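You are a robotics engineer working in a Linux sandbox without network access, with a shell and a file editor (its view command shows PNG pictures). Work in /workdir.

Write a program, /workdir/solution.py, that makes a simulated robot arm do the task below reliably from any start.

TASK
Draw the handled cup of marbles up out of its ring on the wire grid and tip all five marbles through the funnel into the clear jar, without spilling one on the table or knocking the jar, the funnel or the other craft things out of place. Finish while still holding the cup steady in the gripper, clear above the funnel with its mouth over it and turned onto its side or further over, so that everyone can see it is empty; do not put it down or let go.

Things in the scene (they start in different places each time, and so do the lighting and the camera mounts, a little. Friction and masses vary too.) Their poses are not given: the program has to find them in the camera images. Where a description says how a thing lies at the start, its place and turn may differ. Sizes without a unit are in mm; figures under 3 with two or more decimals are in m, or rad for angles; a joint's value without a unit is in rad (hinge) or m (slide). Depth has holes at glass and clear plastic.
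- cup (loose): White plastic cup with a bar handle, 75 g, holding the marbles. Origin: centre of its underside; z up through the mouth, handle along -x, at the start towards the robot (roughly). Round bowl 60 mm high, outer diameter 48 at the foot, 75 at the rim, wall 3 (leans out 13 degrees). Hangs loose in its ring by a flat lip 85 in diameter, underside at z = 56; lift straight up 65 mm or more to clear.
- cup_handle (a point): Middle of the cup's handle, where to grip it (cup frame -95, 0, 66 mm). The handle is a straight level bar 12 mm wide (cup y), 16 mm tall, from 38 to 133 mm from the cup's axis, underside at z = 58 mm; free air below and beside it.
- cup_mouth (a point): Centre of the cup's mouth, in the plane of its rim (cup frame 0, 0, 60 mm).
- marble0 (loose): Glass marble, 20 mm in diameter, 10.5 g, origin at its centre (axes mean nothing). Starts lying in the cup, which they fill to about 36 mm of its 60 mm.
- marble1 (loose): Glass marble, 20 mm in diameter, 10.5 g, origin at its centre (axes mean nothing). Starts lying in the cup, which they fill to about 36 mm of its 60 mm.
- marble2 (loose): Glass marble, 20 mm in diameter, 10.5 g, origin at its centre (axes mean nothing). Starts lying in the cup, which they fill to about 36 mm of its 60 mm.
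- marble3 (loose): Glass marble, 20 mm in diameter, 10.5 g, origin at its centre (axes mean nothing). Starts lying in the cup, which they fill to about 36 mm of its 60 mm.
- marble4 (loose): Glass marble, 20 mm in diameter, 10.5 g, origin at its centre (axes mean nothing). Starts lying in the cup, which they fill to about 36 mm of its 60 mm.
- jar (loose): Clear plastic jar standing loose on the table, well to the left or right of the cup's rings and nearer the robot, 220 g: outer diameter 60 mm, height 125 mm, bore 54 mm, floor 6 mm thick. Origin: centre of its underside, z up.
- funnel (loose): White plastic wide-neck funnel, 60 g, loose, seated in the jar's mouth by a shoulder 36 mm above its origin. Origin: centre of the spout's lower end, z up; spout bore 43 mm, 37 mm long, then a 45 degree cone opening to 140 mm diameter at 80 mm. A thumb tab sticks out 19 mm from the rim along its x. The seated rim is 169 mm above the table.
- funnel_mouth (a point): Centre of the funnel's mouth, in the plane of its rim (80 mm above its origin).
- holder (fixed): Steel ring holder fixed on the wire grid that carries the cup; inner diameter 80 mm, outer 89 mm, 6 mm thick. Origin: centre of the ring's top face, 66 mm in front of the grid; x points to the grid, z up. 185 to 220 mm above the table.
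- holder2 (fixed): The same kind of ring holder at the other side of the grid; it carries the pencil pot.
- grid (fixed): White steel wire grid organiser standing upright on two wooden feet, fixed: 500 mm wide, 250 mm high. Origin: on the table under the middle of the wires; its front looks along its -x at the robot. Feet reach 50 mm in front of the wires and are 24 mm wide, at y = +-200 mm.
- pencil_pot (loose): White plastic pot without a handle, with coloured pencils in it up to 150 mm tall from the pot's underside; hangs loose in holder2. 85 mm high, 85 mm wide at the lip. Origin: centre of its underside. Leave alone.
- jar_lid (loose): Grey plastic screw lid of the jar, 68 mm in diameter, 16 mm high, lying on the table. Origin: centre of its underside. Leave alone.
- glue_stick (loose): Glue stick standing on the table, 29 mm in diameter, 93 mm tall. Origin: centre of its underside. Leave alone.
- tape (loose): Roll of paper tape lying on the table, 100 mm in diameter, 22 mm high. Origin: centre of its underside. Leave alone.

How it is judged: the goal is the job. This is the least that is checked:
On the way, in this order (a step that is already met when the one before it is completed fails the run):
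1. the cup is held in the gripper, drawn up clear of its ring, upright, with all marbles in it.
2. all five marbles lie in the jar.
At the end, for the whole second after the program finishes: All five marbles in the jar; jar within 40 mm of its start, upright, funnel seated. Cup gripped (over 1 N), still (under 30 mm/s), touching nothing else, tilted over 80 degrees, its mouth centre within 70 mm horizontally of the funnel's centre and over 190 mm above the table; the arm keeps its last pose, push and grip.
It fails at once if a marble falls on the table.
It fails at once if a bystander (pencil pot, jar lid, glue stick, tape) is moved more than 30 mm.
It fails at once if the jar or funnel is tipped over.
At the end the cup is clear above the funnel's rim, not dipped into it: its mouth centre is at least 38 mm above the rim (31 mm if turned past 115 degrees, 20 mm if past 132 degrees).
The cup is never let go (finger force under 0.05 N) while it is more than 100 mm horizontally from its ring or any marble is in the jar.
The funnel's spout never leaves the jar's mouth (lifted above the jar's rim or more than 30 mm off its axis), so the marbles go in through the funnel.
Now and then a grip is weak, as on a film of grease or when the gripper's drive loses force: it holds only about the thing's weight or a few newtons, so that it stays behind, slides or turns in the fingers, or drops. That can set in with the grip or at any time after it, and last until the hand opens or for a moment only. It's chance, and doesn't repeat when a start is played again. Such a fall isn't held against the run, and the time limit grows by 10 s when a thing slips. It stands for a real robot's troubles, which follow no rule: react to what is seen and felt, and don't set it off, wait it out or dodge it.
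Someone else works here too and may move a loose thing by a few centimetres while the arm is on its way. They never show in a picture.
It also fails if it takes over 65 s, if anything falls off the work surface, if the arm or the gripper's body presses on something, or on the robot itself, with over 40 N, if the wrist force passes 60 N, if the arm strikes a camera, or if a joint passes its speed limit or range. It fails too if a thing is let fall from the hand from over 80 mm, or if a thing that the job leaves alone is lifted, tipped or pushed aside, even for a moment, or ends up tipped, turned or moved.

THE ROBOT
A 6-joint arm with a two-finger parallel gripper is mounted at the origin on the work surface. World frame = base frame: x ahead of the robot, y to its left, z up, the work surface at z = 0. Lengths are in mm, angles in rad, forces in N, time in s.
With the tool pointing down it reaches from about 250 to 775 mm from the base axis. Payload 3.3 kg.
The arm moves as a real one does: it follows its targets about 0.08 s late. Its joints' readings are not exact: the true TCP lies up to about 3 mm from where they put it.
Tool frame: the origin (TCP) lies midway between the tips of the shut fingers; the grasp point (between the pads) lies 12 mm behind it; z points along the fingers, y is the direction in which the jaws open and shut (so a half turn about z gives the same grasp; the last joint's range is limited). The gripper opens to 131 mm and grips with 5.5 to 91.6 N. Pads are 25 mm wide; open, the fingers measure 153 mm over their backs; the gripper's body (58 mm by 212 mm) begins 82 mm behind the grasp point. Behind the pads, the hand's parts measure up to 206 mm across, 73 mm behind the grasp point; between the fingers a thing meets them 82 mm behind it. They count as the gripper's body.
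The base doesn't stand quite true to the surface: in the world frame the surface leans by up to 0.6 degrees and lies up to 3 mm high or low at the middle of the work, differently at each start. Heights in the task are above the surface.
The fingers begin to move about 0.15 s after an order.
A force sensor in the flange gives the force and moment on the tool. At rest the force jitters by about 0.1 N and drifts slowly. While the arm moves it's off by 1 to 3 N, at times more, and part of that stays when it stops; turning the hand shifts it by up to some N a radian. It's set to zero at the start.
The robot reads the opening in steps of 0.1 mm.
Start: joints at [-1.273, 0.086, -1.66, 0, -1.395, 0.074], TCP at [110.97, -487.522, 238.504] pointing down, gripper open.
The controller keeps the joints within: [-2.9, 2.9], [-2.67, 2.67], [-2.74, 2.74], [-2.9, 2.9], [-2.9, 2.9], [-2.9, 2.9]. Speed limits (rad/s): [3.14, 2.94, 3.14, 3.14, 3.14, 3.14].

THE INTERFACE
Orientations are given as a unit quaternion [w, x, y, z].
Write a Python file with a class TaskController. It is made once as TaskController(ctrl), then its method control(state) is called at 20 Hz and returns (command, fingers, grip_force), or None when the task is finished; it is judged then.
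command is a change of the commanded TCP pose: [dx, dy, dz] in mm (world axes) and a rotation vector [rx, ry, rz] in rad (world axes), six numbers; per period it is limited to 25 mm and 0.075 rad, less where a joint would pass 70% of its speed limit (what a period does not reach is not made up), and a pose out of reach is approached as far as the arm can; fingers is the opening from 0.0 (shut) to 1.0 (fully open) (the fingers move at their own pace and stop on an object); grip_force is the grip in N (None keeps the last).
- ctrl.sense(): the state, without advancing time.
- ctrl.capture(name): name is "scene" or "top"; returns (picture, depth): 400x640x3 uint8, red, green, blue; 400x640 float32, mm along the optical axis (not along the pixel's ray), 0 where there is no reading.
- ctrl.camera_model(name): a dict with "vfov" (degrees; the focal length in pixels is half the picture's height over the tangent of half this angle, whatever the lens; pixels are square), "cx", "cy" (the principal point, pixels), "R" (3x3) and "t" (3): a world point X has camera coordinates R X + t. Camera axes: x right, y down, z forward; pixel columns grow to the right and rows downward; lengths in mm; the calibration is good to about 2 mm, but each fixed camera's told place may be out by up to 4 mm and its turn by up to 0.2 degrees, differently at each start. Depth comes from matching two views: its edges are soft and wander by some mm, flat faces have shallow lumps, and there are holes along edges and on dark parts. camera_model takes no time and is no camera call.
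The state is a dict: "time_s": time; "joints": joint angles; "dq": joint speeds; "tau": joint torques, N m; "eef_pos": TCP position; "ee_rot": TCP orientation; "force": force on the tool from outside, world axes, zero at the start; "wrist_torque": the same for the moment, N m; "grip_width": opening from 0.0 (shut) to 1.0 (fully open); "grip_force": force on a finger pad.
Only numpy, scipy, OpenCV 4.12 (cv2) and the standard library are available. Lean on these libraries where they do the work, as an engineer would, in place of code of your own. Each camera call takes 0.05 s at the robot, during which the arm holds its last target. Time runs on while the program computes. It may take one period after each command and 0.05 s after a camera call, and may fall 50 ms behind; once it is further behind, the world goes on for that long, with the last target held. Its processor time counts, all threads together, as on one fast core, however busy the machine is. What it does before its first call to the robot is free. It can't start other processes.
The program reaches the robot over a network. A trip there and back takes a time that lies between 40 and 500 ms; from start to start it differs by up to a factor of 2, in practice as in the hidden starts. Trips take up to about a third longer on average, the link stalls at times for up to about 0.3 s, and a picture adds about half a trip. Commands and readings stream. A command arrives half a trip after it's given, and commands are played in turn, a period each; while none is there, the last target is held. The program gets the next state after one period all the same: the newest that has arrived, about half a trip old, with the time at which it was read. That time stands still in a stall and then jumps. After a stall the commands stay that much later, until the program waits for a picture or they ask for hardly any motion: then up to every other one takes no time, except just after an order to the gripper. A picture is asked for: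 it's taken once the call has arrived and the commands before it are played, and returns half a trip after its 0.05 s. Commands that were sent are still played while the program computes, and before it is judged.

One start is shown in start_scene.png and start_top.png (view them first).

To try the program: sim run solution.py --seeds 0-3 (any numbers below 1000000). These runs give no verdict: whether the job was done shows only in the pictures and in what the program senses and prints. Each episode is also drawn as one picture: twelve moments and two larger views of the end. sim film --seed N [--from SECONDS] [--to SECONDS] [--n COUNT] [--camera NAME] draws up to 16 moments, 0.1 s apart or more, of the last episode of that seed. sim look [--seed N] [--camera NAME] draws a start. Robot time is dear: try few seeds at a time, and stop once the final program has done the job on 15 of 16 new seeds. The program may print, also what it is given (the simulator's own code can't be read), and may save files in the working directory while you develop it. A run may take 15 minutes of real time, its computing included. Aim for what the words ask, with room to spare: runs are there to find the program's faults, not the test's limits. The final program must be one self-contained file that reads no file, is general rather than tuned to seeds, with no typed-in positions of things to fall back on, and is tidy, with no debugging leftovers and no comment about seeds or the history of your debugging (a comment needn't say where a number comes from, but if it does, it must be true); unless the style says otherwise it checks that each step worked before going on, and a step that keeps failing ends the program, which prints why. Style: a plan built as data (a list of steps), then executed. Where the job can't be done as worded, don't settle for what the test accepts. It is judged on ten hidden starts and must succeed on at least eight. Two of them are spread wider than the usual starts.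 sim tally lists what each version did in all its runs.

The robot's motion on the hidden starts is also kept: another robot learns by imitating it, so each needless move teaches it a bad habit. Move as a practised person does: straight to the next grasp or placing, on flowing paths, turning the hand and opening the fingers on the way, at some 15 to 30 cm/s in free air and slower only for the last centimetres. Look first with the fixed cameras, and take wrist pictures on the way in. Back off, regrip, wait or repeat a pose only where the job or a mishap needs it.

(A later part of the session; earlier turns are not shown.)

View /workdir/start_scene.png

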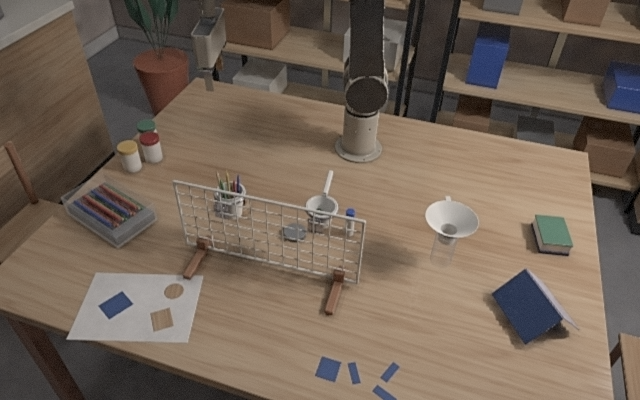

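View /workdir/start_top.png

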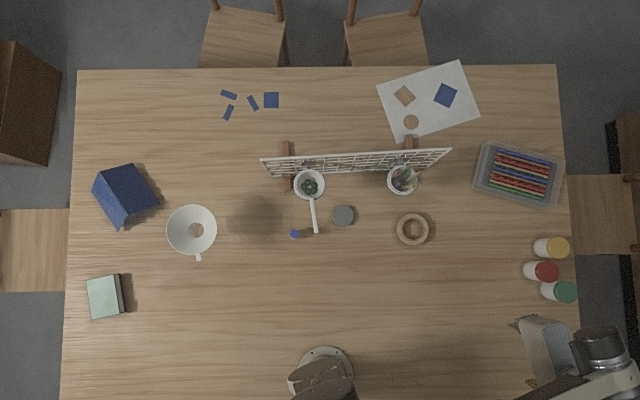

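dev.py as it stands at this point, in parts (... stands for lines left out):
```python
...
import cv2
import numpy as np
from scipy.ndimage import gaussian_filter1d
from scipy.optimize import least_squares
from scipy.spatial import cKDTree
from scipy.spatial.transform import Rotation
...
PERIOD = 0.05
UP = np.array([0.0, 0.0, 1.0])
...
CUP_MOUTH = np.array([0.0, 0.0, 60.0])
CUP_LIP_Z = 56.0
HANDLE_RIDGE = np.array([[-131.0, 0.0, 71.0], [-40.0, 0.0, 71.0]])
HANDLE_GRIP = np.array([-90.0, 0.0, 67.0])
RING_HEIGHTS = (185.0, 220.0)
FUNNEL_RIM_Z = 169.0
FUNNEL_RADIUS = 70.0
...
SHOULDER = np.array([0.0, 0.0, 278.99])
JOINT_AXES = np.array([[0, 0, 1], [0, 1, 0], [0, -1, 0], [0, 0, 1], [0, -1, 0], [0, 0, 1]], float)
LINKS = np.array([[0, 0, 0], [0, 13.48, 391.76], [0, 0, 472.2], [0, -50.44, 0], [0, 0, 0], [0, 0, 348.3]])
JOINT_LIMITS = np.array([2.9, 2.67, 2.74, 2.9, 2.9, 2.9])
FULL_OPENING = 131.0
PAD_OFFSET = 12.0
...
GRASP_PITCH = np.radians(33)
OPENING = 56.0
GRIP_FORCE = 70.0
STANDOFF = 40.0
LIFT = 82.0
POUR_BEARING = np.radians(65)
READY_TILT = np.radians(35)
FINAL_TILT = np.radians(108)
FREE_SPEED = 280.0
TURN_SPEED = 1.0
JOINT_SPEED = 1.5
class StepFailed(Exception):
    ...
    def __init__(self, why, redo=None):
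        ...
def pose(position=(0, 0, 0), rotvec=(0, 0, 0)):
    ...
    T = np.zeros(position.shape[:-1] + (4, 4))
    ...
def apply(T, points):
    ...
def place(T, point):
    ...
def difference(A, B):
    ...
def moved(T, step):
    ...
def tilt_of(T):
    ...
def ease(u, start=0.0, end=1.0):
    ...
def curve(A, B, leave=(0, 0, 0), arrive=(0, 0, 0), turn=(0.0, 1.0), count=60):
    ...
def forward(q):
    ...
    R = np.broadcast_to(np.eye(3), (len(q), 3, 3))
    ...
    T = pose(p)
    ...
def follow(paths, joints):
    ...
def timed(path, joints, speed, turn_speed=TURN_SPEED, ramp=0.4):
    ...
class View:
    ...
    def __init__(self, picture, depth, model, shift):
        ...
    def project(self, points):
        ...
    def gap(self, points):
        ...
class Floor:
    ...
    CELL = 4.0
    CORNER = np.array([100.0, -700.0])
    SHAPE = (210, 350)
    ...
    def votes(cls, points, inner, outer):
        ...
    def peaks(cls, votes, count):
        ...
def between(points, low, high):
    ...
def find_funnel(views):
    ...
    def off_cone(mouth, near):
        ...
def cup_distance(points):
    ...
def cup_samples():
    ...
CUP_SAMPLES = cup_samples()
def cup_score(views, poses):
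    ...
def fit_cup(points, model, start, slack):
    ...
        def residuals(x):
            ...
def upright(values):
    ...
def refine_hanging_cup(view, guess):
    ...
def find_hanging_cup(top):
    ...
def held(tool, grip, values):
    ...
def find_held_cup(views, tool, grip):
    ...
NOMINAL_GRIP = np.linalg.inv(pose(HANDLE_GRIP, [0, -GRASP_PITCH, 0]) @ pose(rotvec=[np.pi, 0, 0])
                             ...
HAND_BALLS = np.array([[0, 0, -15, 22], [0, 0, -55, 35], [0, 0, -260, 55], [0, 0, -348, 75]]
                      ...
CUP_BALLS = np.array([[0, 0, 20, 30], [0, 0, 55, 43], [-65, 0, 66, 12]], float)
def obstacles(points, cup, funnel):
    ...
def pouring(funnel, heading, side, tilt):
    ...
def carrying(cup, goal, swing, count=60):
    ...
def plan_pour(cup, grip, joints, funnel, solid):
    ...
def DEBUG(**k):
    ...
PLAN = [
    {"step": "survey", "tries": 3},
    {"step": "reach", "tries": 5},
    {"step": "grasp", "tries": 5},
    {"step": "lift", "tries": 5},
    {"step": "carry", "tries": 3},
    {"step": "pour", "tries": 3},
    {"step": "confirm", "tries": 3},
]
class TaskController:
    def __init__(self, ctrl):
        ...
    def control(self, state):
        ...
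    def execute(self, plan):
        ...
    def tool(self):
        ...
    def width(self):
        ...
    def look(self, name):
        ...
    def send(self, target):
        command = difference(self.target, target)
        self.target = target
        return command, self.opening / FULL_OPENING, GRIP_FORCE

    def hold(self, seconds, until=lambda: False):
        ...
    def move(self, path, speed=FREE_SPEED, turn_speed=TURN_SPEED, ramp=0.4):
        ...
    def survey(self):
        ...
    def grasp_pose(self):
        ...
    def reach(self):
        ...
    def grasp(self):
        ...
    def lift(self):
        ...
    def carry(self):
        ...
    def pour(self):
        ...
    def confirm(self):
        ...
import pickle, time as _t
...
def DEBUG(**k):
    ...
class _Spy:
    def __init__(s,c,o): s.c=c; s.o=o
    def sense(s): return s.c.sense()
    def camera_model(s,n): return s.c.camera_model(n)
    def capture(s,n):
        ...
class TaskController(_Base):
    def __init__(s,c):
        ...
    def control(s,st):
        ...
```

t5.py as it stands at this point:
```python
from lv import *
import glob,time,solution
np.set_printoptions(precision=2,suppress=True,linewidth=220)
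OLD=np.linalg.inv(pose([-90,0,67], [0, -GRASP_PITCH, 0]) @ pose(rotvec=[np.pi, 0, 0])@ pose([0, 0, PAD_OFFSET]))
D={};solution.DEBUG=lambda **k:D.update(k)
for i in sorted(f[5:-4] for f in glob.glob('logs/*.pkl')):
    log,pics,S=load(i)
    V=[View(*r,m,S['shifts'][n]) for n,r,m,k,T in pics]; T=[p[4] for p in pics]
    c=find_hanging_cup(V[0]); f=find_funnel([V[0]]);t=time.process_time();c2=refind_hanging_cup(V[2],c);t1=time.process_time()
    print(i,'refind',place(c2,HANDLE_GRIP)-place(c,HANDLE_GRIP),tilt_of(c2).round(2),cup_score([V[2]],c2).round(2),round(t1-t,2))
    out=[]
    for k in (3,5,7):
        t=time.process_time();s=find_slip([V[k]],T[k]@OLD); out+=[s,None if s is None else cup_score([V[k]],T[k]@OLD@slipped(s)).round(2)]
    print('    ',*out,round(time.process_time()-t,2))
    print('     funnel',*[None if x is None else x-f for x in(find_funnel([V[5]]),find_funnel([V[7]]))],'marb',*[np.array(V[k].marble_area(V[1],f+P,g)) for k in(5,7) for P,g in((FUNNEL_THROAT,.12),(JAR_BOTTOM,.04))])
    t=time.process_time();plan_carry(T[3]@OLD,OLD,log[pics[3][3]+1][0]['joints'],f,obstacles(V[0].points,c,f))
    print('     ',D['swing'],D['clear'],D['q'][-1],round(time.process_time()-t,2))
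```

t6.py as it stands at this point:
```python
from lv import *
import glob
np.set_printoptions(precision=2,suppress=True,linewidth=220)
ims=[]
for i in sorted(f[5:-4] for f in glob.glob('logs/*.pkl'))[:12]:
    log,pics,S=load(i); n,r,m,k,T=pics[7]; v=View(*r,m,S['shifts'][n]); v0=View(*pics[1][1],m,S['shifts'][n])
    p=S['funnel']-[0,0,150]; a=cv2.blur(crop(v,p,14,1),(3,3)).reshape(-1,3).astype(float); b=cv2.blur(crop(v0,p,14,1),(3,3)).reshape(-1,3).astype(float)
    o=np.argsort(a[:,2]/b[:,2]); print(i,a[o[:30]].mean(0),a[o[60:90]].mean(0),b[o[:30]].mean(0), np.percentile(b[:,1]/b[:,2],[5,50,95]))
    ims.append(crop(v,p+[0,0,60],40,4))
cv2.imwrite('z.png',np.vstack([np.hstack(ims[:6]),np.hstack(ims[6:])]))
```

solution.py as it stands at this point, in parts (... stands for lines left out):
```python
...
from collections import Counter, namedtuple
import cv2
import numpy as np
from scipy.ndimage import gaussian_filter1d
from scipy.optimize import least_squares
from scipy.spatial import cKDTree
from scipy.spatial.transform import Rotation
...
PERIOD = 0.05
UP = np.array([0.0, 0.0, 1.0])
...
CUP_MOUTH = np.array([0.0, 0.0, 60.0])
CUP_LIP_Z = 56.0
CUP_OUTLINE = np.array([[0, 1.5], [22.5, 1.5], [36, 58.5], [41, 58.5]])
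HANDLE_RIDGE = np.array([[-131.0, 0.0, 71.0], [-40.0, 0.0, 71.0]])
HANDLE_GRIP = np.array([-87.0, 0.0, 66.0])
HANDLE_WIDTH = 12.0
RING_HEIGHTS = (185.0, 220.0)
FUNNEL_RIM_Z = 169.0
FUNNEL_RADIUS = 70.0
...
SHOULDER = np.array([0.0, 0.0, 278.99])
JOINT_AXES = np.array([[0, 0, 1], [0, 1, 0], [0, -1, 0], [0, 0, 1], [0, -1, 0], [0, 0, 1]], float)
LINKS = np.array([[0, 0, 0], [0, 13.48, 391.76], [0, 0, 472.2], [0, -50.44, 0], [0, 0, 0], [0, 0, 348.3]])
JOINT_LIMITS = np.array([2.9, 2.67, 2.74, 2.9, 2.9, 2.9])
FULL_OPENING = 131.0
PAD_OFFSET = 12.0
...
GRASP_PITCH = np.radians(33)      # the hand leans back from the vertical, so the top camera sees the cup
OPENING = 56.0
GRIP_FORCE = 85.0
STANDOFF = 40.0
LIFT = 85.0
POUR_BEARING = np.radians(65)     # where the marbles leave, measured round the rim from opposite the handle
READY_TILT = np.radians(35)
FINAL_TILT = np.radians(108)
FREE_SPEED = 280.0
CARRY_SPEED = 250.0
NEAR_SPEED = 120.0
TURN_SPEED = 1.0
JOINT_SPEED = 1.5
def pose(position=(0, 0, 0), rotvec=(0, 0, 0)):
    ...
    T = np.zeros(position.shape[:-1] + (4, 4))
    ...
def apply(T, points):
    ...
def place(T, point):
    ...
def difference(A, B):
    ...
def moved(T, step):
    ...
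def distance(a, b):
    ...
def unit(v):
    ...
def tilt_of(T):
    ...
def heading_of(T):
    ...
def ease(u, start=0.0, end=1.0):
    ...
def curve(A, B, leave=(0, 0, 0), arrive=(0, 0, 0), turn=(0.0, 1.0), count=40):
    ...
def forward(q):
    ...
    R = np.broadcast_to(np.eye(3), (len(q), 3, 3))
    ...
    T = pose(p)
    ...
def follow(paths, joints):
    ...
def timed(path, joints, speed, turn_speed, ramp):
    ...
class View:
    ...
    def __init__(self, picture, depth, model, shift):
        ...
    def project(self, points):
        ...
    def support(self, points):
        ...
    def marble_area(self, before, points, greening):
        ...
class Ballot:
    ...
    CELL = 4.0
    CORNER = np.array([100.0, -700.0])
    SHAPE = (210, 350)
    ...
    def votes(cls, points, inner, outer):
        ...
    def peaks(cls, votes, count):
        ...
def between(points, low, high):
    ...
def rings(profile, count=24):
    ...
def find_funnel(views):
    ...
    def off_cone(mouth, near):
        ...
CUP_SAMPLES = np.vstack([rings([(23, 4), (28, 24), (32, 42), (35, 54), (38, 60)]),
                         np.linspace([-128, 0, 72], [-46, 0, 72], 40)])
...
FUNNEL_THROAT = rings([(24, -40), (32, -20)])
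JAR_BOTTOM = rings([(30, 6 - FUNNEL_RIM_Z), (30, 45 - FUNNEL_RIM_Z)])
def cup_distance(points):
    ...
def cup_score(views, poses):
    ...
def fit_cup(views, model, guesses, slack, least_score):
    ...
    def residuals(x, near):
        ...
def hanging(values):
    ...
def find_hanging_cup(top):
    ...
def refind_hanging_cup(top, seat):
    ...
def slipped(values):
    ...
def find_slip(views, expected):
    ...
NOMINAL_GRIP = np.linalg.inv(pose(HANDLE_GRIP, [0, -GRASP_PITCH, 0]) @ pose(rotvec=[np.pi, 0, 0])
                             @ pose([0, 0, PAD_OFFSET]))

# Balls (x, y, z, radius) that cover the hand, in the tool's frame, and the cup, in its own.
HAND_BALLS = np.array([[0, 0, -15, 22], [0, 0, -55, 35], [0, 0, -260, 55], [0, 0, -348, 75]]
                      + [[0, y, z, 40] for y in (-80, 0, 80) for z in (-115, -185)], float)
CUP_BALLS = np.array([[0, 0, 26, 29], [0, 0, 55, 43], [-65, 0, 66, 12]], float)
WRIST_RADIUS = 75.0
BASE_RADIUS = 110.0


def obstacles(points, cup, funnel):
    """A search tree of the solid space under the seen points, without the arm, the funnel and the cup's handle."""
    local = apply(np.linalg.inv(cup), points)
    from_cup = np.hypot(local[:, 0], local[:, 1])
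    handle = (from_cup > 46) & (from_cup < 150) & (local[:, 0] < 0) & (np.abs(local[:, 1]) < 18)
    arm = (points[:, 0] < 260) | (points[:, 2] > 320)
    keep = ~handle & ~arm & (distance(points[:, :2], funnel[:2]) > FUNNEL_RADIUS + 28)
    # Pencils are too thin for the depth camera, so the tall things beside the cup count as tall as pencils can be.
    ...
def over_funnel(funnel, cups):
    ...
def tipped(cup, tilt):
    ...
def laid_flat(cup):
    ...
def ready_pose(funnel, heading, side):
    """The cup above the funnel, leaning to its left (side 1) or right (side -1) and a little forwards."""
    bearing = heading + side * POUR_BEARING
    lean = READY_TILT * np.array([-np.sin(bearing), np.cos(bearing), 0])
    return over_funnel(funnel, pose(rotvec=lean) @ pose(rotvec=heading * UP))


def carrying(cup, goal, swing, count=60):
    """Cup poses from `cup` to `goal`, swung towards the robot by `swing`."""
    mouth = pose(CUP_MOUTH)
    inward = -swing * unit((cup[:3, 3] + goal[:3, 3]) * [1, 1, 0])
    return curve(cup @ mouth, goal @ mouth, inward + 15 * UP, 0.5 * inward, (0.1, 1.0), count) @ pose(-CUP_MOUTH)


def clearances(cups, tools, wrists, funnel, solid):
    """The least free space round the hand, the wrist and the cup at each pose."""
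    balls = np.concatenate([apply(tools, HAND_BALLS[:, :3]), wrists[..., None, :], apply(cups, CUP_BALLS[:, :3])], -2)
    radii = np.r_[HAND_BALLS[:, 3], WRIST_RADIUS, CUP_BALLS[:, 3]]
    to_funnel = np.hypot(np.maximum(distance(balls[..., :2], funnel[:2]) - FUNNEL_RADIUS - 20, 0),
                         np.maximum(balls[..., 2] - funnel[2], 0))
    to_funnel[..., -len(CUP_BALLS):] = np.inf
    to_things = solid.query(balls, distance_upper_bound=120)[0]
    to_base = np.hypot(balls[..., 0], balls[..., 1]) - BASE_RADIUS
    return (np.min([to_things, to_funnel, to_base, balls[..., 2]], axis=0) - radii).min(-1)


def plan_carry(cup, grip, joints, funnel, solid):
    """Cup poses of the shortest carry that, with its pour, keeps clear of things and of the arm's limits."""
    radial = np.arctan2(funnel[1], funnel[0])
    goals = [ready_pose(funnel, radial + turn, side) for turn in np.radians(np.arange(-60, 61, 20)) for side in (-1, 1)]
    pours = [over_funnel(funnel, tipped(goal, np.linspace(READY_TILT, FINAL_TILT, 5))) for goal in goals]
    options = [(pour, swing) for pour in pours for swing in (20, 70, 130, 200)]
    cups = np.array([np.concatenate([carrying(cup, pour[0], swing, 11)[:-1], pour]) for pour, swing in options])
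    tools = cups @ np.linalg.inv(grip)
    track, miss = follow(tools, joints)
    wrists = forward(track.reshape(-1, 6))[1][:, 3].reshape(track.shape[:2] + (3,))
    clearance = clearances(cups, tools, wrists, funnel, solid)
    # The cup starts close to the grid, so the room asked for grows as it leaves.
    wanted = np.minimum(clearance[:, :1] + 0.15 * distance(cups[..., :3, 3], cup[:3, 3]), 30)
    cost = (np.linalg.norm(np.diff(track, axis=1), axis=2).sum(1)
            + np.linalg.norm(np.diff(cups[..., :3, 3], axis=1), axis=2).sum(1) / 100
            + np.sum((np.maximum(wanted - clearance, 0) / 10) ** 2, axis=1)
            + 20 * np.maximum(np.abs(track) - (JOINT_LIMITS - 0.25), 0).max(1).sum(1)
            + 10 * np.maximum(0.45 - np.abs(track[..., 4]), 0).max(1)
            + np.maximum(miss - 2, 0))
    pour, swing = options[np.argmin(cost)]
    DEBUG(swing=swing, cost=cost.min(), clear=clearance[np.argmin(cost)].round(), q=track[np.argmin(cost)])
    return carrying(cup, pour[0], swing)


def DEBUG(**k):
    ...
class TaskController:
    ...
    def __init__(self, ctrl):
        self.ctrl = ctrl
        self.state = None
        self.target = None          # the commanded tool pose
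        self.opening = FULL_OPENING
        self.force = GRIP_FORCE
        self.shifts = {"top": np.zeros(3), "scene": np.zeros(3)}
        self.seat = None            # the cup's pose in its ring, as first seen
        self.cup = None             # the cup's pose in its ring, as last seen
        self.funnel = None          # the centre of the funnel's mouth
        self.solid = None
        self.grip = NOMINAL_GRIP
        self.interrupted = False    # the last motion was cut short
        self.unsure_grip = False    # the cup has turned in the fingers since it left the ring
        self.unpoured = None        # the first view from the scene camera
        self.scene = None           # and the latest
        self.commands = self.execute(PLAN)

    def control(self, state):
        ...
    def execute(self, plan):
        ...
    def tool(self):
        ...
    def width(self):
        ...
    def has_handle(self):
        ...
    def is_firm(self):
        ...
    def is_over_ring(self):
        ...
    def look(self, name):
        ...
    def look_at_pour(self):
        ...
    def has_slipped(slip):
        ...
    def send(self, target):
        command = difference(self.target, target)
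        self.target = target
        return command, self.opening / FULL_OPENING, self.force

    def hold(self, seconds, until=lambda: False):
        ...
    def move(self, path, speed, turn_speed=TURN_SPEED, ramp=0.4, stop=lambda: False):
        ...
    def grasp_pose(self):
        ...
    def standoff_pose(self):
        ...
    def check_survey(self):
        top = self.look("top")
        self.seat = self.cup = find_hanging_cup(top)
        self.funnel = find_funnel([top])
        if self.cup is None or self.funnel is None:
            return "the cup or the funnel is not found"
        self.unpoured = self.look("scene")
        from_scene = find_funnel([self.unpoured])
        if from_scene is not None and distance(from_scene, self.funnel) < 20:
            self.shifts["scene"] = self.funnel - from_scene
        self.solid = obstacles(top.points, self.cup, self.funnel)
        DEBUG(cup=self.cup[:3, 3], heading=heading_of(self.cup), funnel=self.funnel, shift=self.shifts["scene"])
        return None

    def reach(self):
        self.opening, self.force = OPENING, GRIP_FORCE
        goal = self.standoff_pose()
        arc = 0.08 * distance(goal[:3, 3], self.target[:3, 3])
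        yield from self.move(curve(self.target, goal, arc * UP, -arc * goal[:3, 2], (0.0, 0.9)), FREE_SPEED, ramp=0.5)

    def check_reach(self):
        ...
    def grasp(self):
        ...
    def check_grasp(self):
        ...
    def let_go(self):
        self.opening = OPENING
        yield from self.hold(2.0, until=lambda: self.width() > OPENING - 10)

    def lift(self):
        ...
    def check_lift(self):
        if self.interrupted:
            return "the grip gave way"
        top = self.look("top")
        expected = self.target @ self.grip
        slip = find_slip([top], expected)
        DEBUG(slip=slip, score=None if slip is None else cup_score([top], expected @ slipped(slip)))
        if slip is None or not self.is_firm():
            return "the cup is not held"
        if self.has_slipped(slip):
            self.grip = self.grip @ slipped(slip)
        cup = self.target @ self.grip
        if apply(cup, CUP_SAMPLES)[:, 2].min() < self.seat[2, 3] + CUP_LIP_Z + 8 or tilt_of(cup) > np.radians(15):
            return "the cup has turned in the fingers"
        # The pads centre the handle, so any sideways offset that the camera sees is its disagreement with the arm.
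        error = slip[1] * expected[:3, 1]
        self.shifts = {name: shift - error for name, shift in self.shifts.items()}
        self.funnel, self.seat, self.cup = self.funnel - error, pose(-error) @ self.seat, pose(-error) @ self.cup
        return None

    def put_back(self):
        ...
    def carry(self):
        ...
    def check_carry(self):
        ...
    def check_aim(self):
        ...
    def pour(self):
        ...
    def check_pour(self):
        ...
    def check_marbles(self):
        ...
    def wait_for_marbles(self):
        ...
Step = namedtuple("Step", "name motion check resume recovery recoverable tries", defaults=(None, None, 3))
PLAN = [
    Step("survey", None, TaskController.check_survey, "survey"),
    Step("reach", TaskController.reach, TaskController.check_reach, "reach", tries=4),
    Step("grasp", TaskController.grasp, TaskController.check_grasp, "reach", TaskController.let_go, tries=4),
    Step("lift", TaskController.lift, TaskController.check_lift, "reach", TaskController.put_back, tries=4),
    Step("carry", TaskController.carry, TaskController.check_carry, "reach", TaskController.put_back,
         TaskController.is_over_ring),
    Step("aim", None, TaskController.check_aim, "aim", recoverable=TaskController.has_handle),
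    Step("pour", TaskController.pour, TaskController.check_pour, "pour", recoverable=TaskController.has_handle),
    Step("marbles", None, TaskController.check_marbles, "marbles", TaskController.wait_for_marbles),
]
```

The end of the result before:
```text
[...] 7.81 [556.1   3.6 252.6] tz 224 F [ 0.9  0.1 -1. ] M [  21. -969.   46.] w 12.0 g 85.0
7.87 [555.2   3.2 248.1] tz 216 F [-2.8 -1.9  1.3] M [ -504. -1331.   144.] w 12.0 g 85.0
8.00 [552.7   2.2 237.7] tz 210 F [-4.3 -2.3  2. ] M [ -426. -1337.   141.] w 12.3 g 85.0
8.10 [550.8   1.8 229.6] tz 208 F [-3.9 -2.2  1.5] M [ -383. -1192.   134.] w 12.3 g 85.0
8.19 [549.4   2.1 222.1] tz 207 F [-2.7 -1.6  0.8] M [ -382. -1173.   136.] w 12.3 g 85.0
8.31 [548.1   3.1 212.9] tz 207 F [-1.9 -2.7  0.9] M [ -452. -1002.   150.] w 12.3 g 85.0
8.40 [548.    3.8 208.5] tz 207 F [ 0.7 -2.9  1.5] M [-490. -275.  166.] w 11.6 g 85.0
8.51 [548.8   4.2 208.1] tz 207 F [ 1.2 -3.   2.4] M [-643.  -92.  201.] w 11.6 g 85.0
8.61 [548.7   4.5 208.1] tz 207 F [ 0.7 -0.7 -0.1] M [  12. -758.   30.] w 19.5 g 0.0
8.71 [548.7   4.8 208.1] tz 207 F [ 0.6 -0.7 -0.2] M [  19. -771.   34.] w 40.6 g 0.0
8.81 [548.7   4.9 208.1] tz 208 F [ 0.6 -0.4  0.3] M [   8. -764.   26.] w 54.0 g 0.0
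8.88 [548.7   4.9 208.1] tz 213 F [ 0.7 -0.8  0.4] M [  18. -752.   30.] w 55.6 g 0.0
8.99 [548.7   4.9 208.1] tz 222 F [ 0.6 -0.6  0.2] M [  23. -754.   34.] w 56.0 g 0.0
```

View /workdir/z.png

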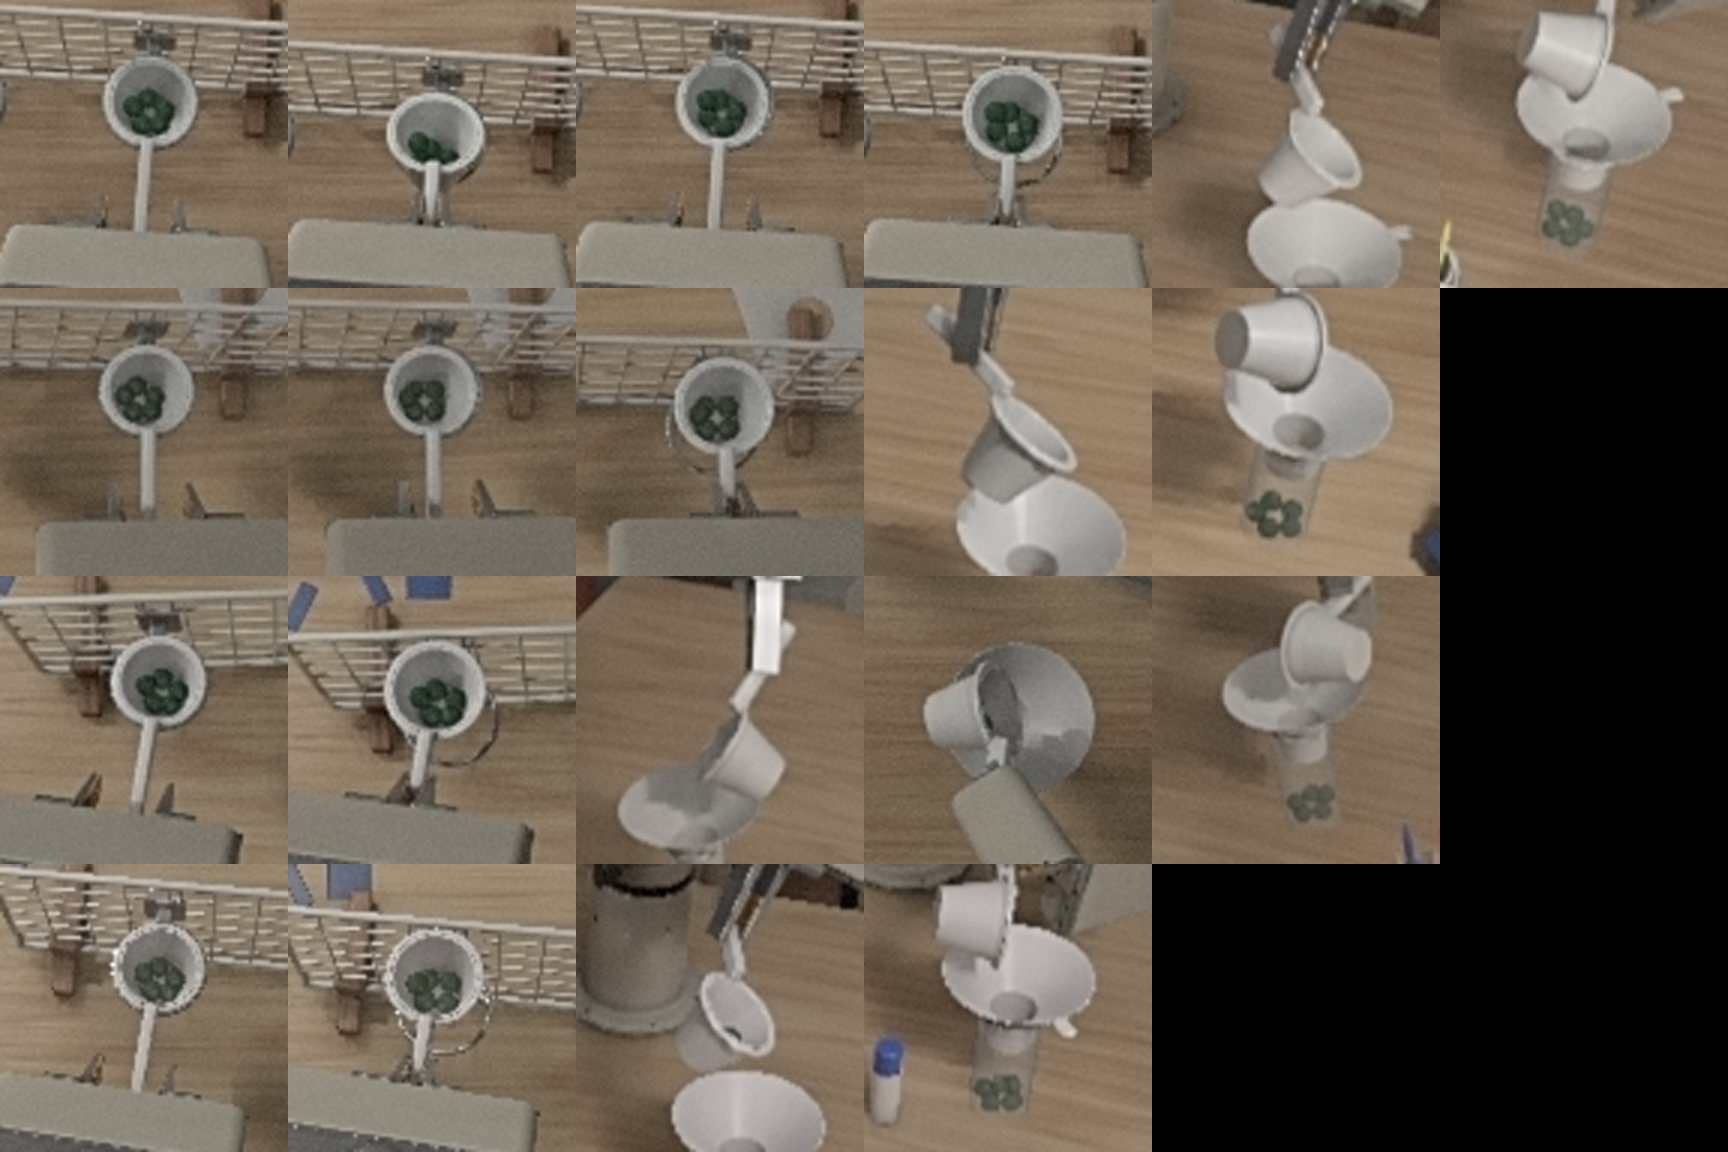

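```bash
cd /workdir; python3 - <<'E'
s=open('solution.py').read()
s=s.replace('''        # The pads centre the handle,''','''        funnel = find_funnel([top])
        if funnel is not None and 12 < distance(funnel, self.funnel) < 100:
            self.funnel = funnel
        # The pads centre the handle,''')
s=s.replace("        self.force = GRIP_FORCE\n","").replace("self.opening, self.force = OPENING, GRIP_FORCE","self.opening = OPENING").replace("self.opening / FULL_OPENING, self.force","self.opening / FULL_OPENING, GRIP_FORCE")
open('solution.py','w').write(s)
E
cat > t7.py <<'E'
import solution
from solution import *
np.set_printoptions(precision=2,suppress=True,linewidth=220)
D={};solution.DEBUG=lambda **k:D.update(k)
rng=np.random.default_rng(0); q0=np.array([-1.273,0.086,-1.66,0,-1.395,0.074]);T0=forward(q0[None])[0][0]
res=[]
while len(res)<200:
    G=pose([rng.uniform(590,760),rng.uniform(-90,90),0],rng.uniform(-.22,.22)*UP); sd=rng.choice([-1,1]); h=rng.uniform(185,220)
    m=place(G,np.array([-66,sd*rng.uniform(80,160),h+4])); pot=place(G,np.array([-66,-sd*rng.uniform(80,160),h]))
    f=np.array([rng.uniform(280,620),rng.choice([-1,1])*rng.uniform(160,470),169])
    grid=apply(G,np.c_[np.zeros(100),np.linspace(-250,250,100),np.full(100,250)])
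    if min(distance(f[:2],m[:2]),distance(f[:2],pot[:2]))<135 or distance(grid[:,:2],f[:2]).min()<90 or f[0]>m[0]-20: continue
    glue=np.array([rng.uniform(380,500),rng.uniform(-150,150),93])
    pts=np.vstack([grid,pot+rings([(44,0),(25,0)]),m+rings([(42,0)]),glue+rings([(14,0)])])
    cup=hanging(np.r_[m,heading_of(G)+rng.uniform(-.45,.45)]); S=obstacles(pts,cup,f)
    g=cup@np.linalg.inv(NOMINAL_GRIP); P=g@pose([0,0,-40]); arc=.08*distance(P[:3,3],T0[:3,3])
    q=q0;Q=[]; cur=T0
    def go(path,*a):
        global q,cur
        tp=timed(path,q,*a); tr,ms=follow(tp[None],q); q=tr[0,-1]; cur=tp[-1]; Q.append(tr[0]); return ms[0],tp
    ms=[go(curve(T0,P,arc*UP,-arc*P[:3,2],(0,.9)),280,1,.5)[0],go(curve(P,g),120,1,.25)[0],go(curve(g,pose(85*UP)@g),120,1,.4)[0]]
    cups=plan_carry(cur@NOMINAL_GRIP,NOMINAL_GRIP,q,f,S); ms.append(go(cups@np.linalg.inv(NOMINAL_GRIP),250,1,.5)[0])
    ms.append(go(over_funnel(f,tipped(cups[-1],np.linspace(READY_TILT,FINAL_TILT,70)))@np.linalg.inv(NOMINAL_GRIP),250,.8,.4)[0])
    A=np.vstack(Q)
    res.append([max(ms),(JOINT_LIMITS-abs(A)).min(),abs(A[:,4]).min(),abs(np.diff(A,axis=0)).max()*20,D['clear'][2:].min(),D['cost'],len(Q[3])/20,*m[:2],heading_of(cup),*f[:2]])
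r=np.array(res); print(np.percentile(r[:,:7],[0,2,10,50,90,98,100],axis=0))
print(r[np.argsort(r[:,2])[:4]]);print(r[np.argsort(r[:,4])[:5]]);print(r[np.argsort(-r[:,3])[:4]])
E
OMP_NUM_THREADS=1 python3 t7.py
```

```text
[[ 0.    0.2   0.58  0.7  -3.    4.15  1.3 ]
 [ 0.    0.32  0.59  0.74  5.96  4.49  1.4 ]
 [ 0.    0.36  0.64  0.85 25.    5.24  1.55]
 [ 0.    0.48  0.72  1.09 45.    7.69  2.1 ]
 [ 0.    0.64  0.94  1.52 48.   11.08  2.65]
 [ 0.    0.77  1.04  1.62 48.   15.86  2.95]
 [ 0.01  0.8   1.15  1.71 48.   33.52  3.2 ]]
[[   0.      0.5     0.58    0.79   38.      6.15    1.7   662.22  112.57    0.13  584.13  430.56]
 [   0.      0.61    0.58    1.12   48.      6.97    1.8   661.8  -190.94   -0.28  339.35 -337.  ]
 [   0.      0.49    0.58    0.9    34.      5.37    1.6   630.48  209.86    0.39  576.65  457.68]
 [   0.      0.51    0.59    1.55    4.     25.98    2.9   662.08  148.69    0.19  581.13 -374.29]]
[[   0.      0.36    0.7     1.54   -3.     33.52    2.6   568.62 -111.11    0.02  464.25  383.29]
 [   0.      0.29    0.76    1.62    1.     27.33    2.8   563.32  180.21   -0.01  514.84 -345.98]
 [   0.      0.4     1.03    1.52    3.     15.79    2.3   548.43  125.79   -0.46  308.15 -269.35]
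 [   0.      0.51    0.59    1.55    4.     25.98    2.9   662.08  148.69    0.19  581.13 -374.29]
 [   0.      0.41    0.89    1.63    6.     19.1     2.75  558.97 -166.74    0.18  418.15  342.73]]
[[   0.      0.32    0.86    1.71   25.      8.64    2.25  521.76   91.39    0.52  312.02  273.38]
 [   0.      0.55    1.07    1.66   25.     12.      2.95  664.22  202.54   -0.59  582.6  -263.77]
 [   0.      0.41    0.89    1.63    6.     19.1     2.75  558.97 -166.74    0.18  418.15  342.73]
 [   0.      0.49    0.87    1.63   16.     15.09    2.9   643.25   88.56   -0.39  582.11 -443.88]]
```

```bash
cd /workdir; python3 - <<'E'
s=open('solution.py').read()
a=s.index('def carrying(');b=s.index('def clearances')
s=s[:a]+'''def carrying(cup, goal, bend, count=60):
    """Cup poses from `cup` to `goal` along one of the BENDS."""
    early, late, rise = bend
    mouth = pose(CUP_MOUTH)
    inward = -unit((cup[:3, 3] + goal[:3, 3]) * [1, 1, 0])
    leave, arrive = early * inward + (15 + rise) * UP, late * inward + rise * UP
    return curve(cup @ mouth, goal @ mouth, leave, arrive, (0.1, 1.0), count) @ pose(-CUP_MOUTH)


'''+s[b:]
s=s.replace("BASE_RADIUS = 110.0\n","""BASE_RADIUS = 110.0

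# Ways to bend the carry round or over the pencil pot: towards the robot early, towards it late, and upwards.
BENDS = [(20, 10, 0), (70, 35, 0), (130, 65, 0), (130, 140, 0), (200, 170, 0), (70, 70, 130)]
""")
s=s.replace("[(pour, swing) for pour in pours for swing in (20, 70, 130, 200)]","[(pour, bend) for pour in pours for bend in BENDS]")
s=s.replace("pour[0], swing, 11)[:-1], pour]) for pour, swing in","pour[0], bend, 11)[:-1], pour]) for pour, bend in").replace("pour, swing = options","pour, bend = options").replace("swing=swing","swing=bend").replace("pour[0], swing)","pour[0], bend)")
open('solution.py','w').write(s)
E
OMP_NUM_THREADS=1 python3 t7.py | head -16; OMP_NUM_THREADS=1 python3 - <<'E'
t=open('t5.py').read().replace("glob.glob('logs/*.pkl')):","glob.glob('logs/*.pkl'))[:12]:").replace("print(i,","(i,").replace("print('    ',*out","('    ',*out").replace("print('     funnel'","('     funnel'")
exec(t)
E
```

```text
[[ 0.    0.2   0.58  0.7   3.    4.15  1.3 ]
 [ 0.    0.32  0.59  0.74 19.92  4.49  1.4 ]
 [ 0.    0.37  0.64  0.85 29.    5.24  1.55]
 [ 0.    0.48  0.72  1.08 45.5   7.69  2.1 ]
 [ 0.    0.64  0.94  1.51 48.   10.43  2.65]
 [ 0.    0.77  1.07  1.57 48.   12.15  2.9 ]
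 [ 0.01  0.8   1.15  1.71 48.   15.79  3.2 ]]
[[   0.      0.5     0.58    0.79   38.      6.15    1.7   662.22  112.57    0.13  584.13  430.56]
 [   0.      0.61    0.58    1.12   48.      6.97    1.8   661.8  -190.94   -0.28  339.35 -337.  ]
 [   0.      0.49    0.58    0.9    34.      5.37    1.6   630.48  209.86    0.39  576.65  457.68]
 [   0.      0.51    0.59    1.21   24.     10.73    2.7   662.08  148.69    0.19  581.13 -374.29]]
[[   0.      0.4     1.03    1.52    3.     15.79    2.3   548.43  125.79   -0.46  308.15 -269.35]
 [   0.      0.2     0.66    1.48   13.     15.63    2.65  529.14 -192.35   -0.25  377.51  321.61]
 [   0.      0.41    0.89    1.57   16.     13.35    2.9   558.97 -166.74    0.18  418.15  342.73]
 [   0.      0.42    0.72    1.51   16.     12.55    2.2   525.93 -133.51   -0.11  418.72  292.13]
 [   0.      0.39    0.87    1.17   20.      8.87    2.1   599.57   76.04   -0.34  290.38 -180.49]]
      (70, 35, 0) [18. 46. 56. 48. 42. 35. 28. 30. 35. 49. 65. 65. 65. 62. 51.] [ 1.11  0.87 -1.41 -0.94 -2.23  0.38] 0.09
      (20, 10, 0) [14. 19. 24. 33. 37. 37. 36. 34. 34. 38. 46. 46. 45. 45. 45.] [-1.06  0.79 -1.37  1.29 -2.03 -0.11] 0.1
      (130, 65, 0) [ 13.  51.  74.  62.  54.  47.  50.  65.  87. 128. 120. 101.  74.  62.  51.] [ 1.21  0.58 -1.92 -1.45 -1.71  0.41] 0.11
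      (20, 10, 0) [  7.  25.  44.  53.  58.  64.  74. 139. 130. 123. 120. 101.  74.  62.  51.] [-1.17  0.85 -1.27  1.33 -2.02 -0.06] 0.11
      (70, 70, 130) [ 19.  54.  42.  41.  49.  44.  50.  72. 105. 144. 120. 101.  74.  62.  51.] [-1.2   0.66 -1.61  1.18 -2.05 -0.26] 0.18
      (20, 10, 0) [  9.  47.  69.  42.  38.  41.  45.  62.  90. 122. 120. 101.  74.  62.  51.] [ 1.53  0.62 -1.85 -1.04 -2.    0.48] 0.13
      (20, 10, 0) [ 10.  39.  56.  49.  38.  35.  42.  58.  80. 105. 120. 101.  74.  62.  51.] [ 1.51  0.58 -1.92 -0.99 -2.01  0.52] 0.11
      (20, 10, 0) [ 16.  36.  49.  51.  56.  65.  74.  85. 120. 120. 120. 101.  74.  62.  51.] [ 1.18  0.66 -1.78 -1.09 -1.99  0.44] 0.1
      (20, 10, 0) [ 11.  44.  57.  77. 119. 110. 106. 107. 113. 120. 120. 101.  74.  62.  51.] [ 1.63  0.6  -1.89 -1.01 -2.    0.5 ] 0.09
      (20, 10, 0) [ 18.  48.  48.  56.  71.  88. 115. 108. 102.  97.  93. 101.  74.  62.  51.] [ 1.41  0.54 -2.   -0.91 -2.02  0.58] 0.08
      (70, 35, 0) [ 18.  49.  32.  27.  42.  59.  76. 104. 124. 123. 120. 101.  74.  62.  51.] [ 1.3   0.64 -1.8  -1.08 -2.    0.44] 0.09
      (20, 10, 0) [  7.  24.  40.  55.  58.  63.  69.  76.  84. 119. 120.  89.  74.  62.  51.] [ 1.01  0.69 -1.75 -1.11 -1.98  0.42] 0.09
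```

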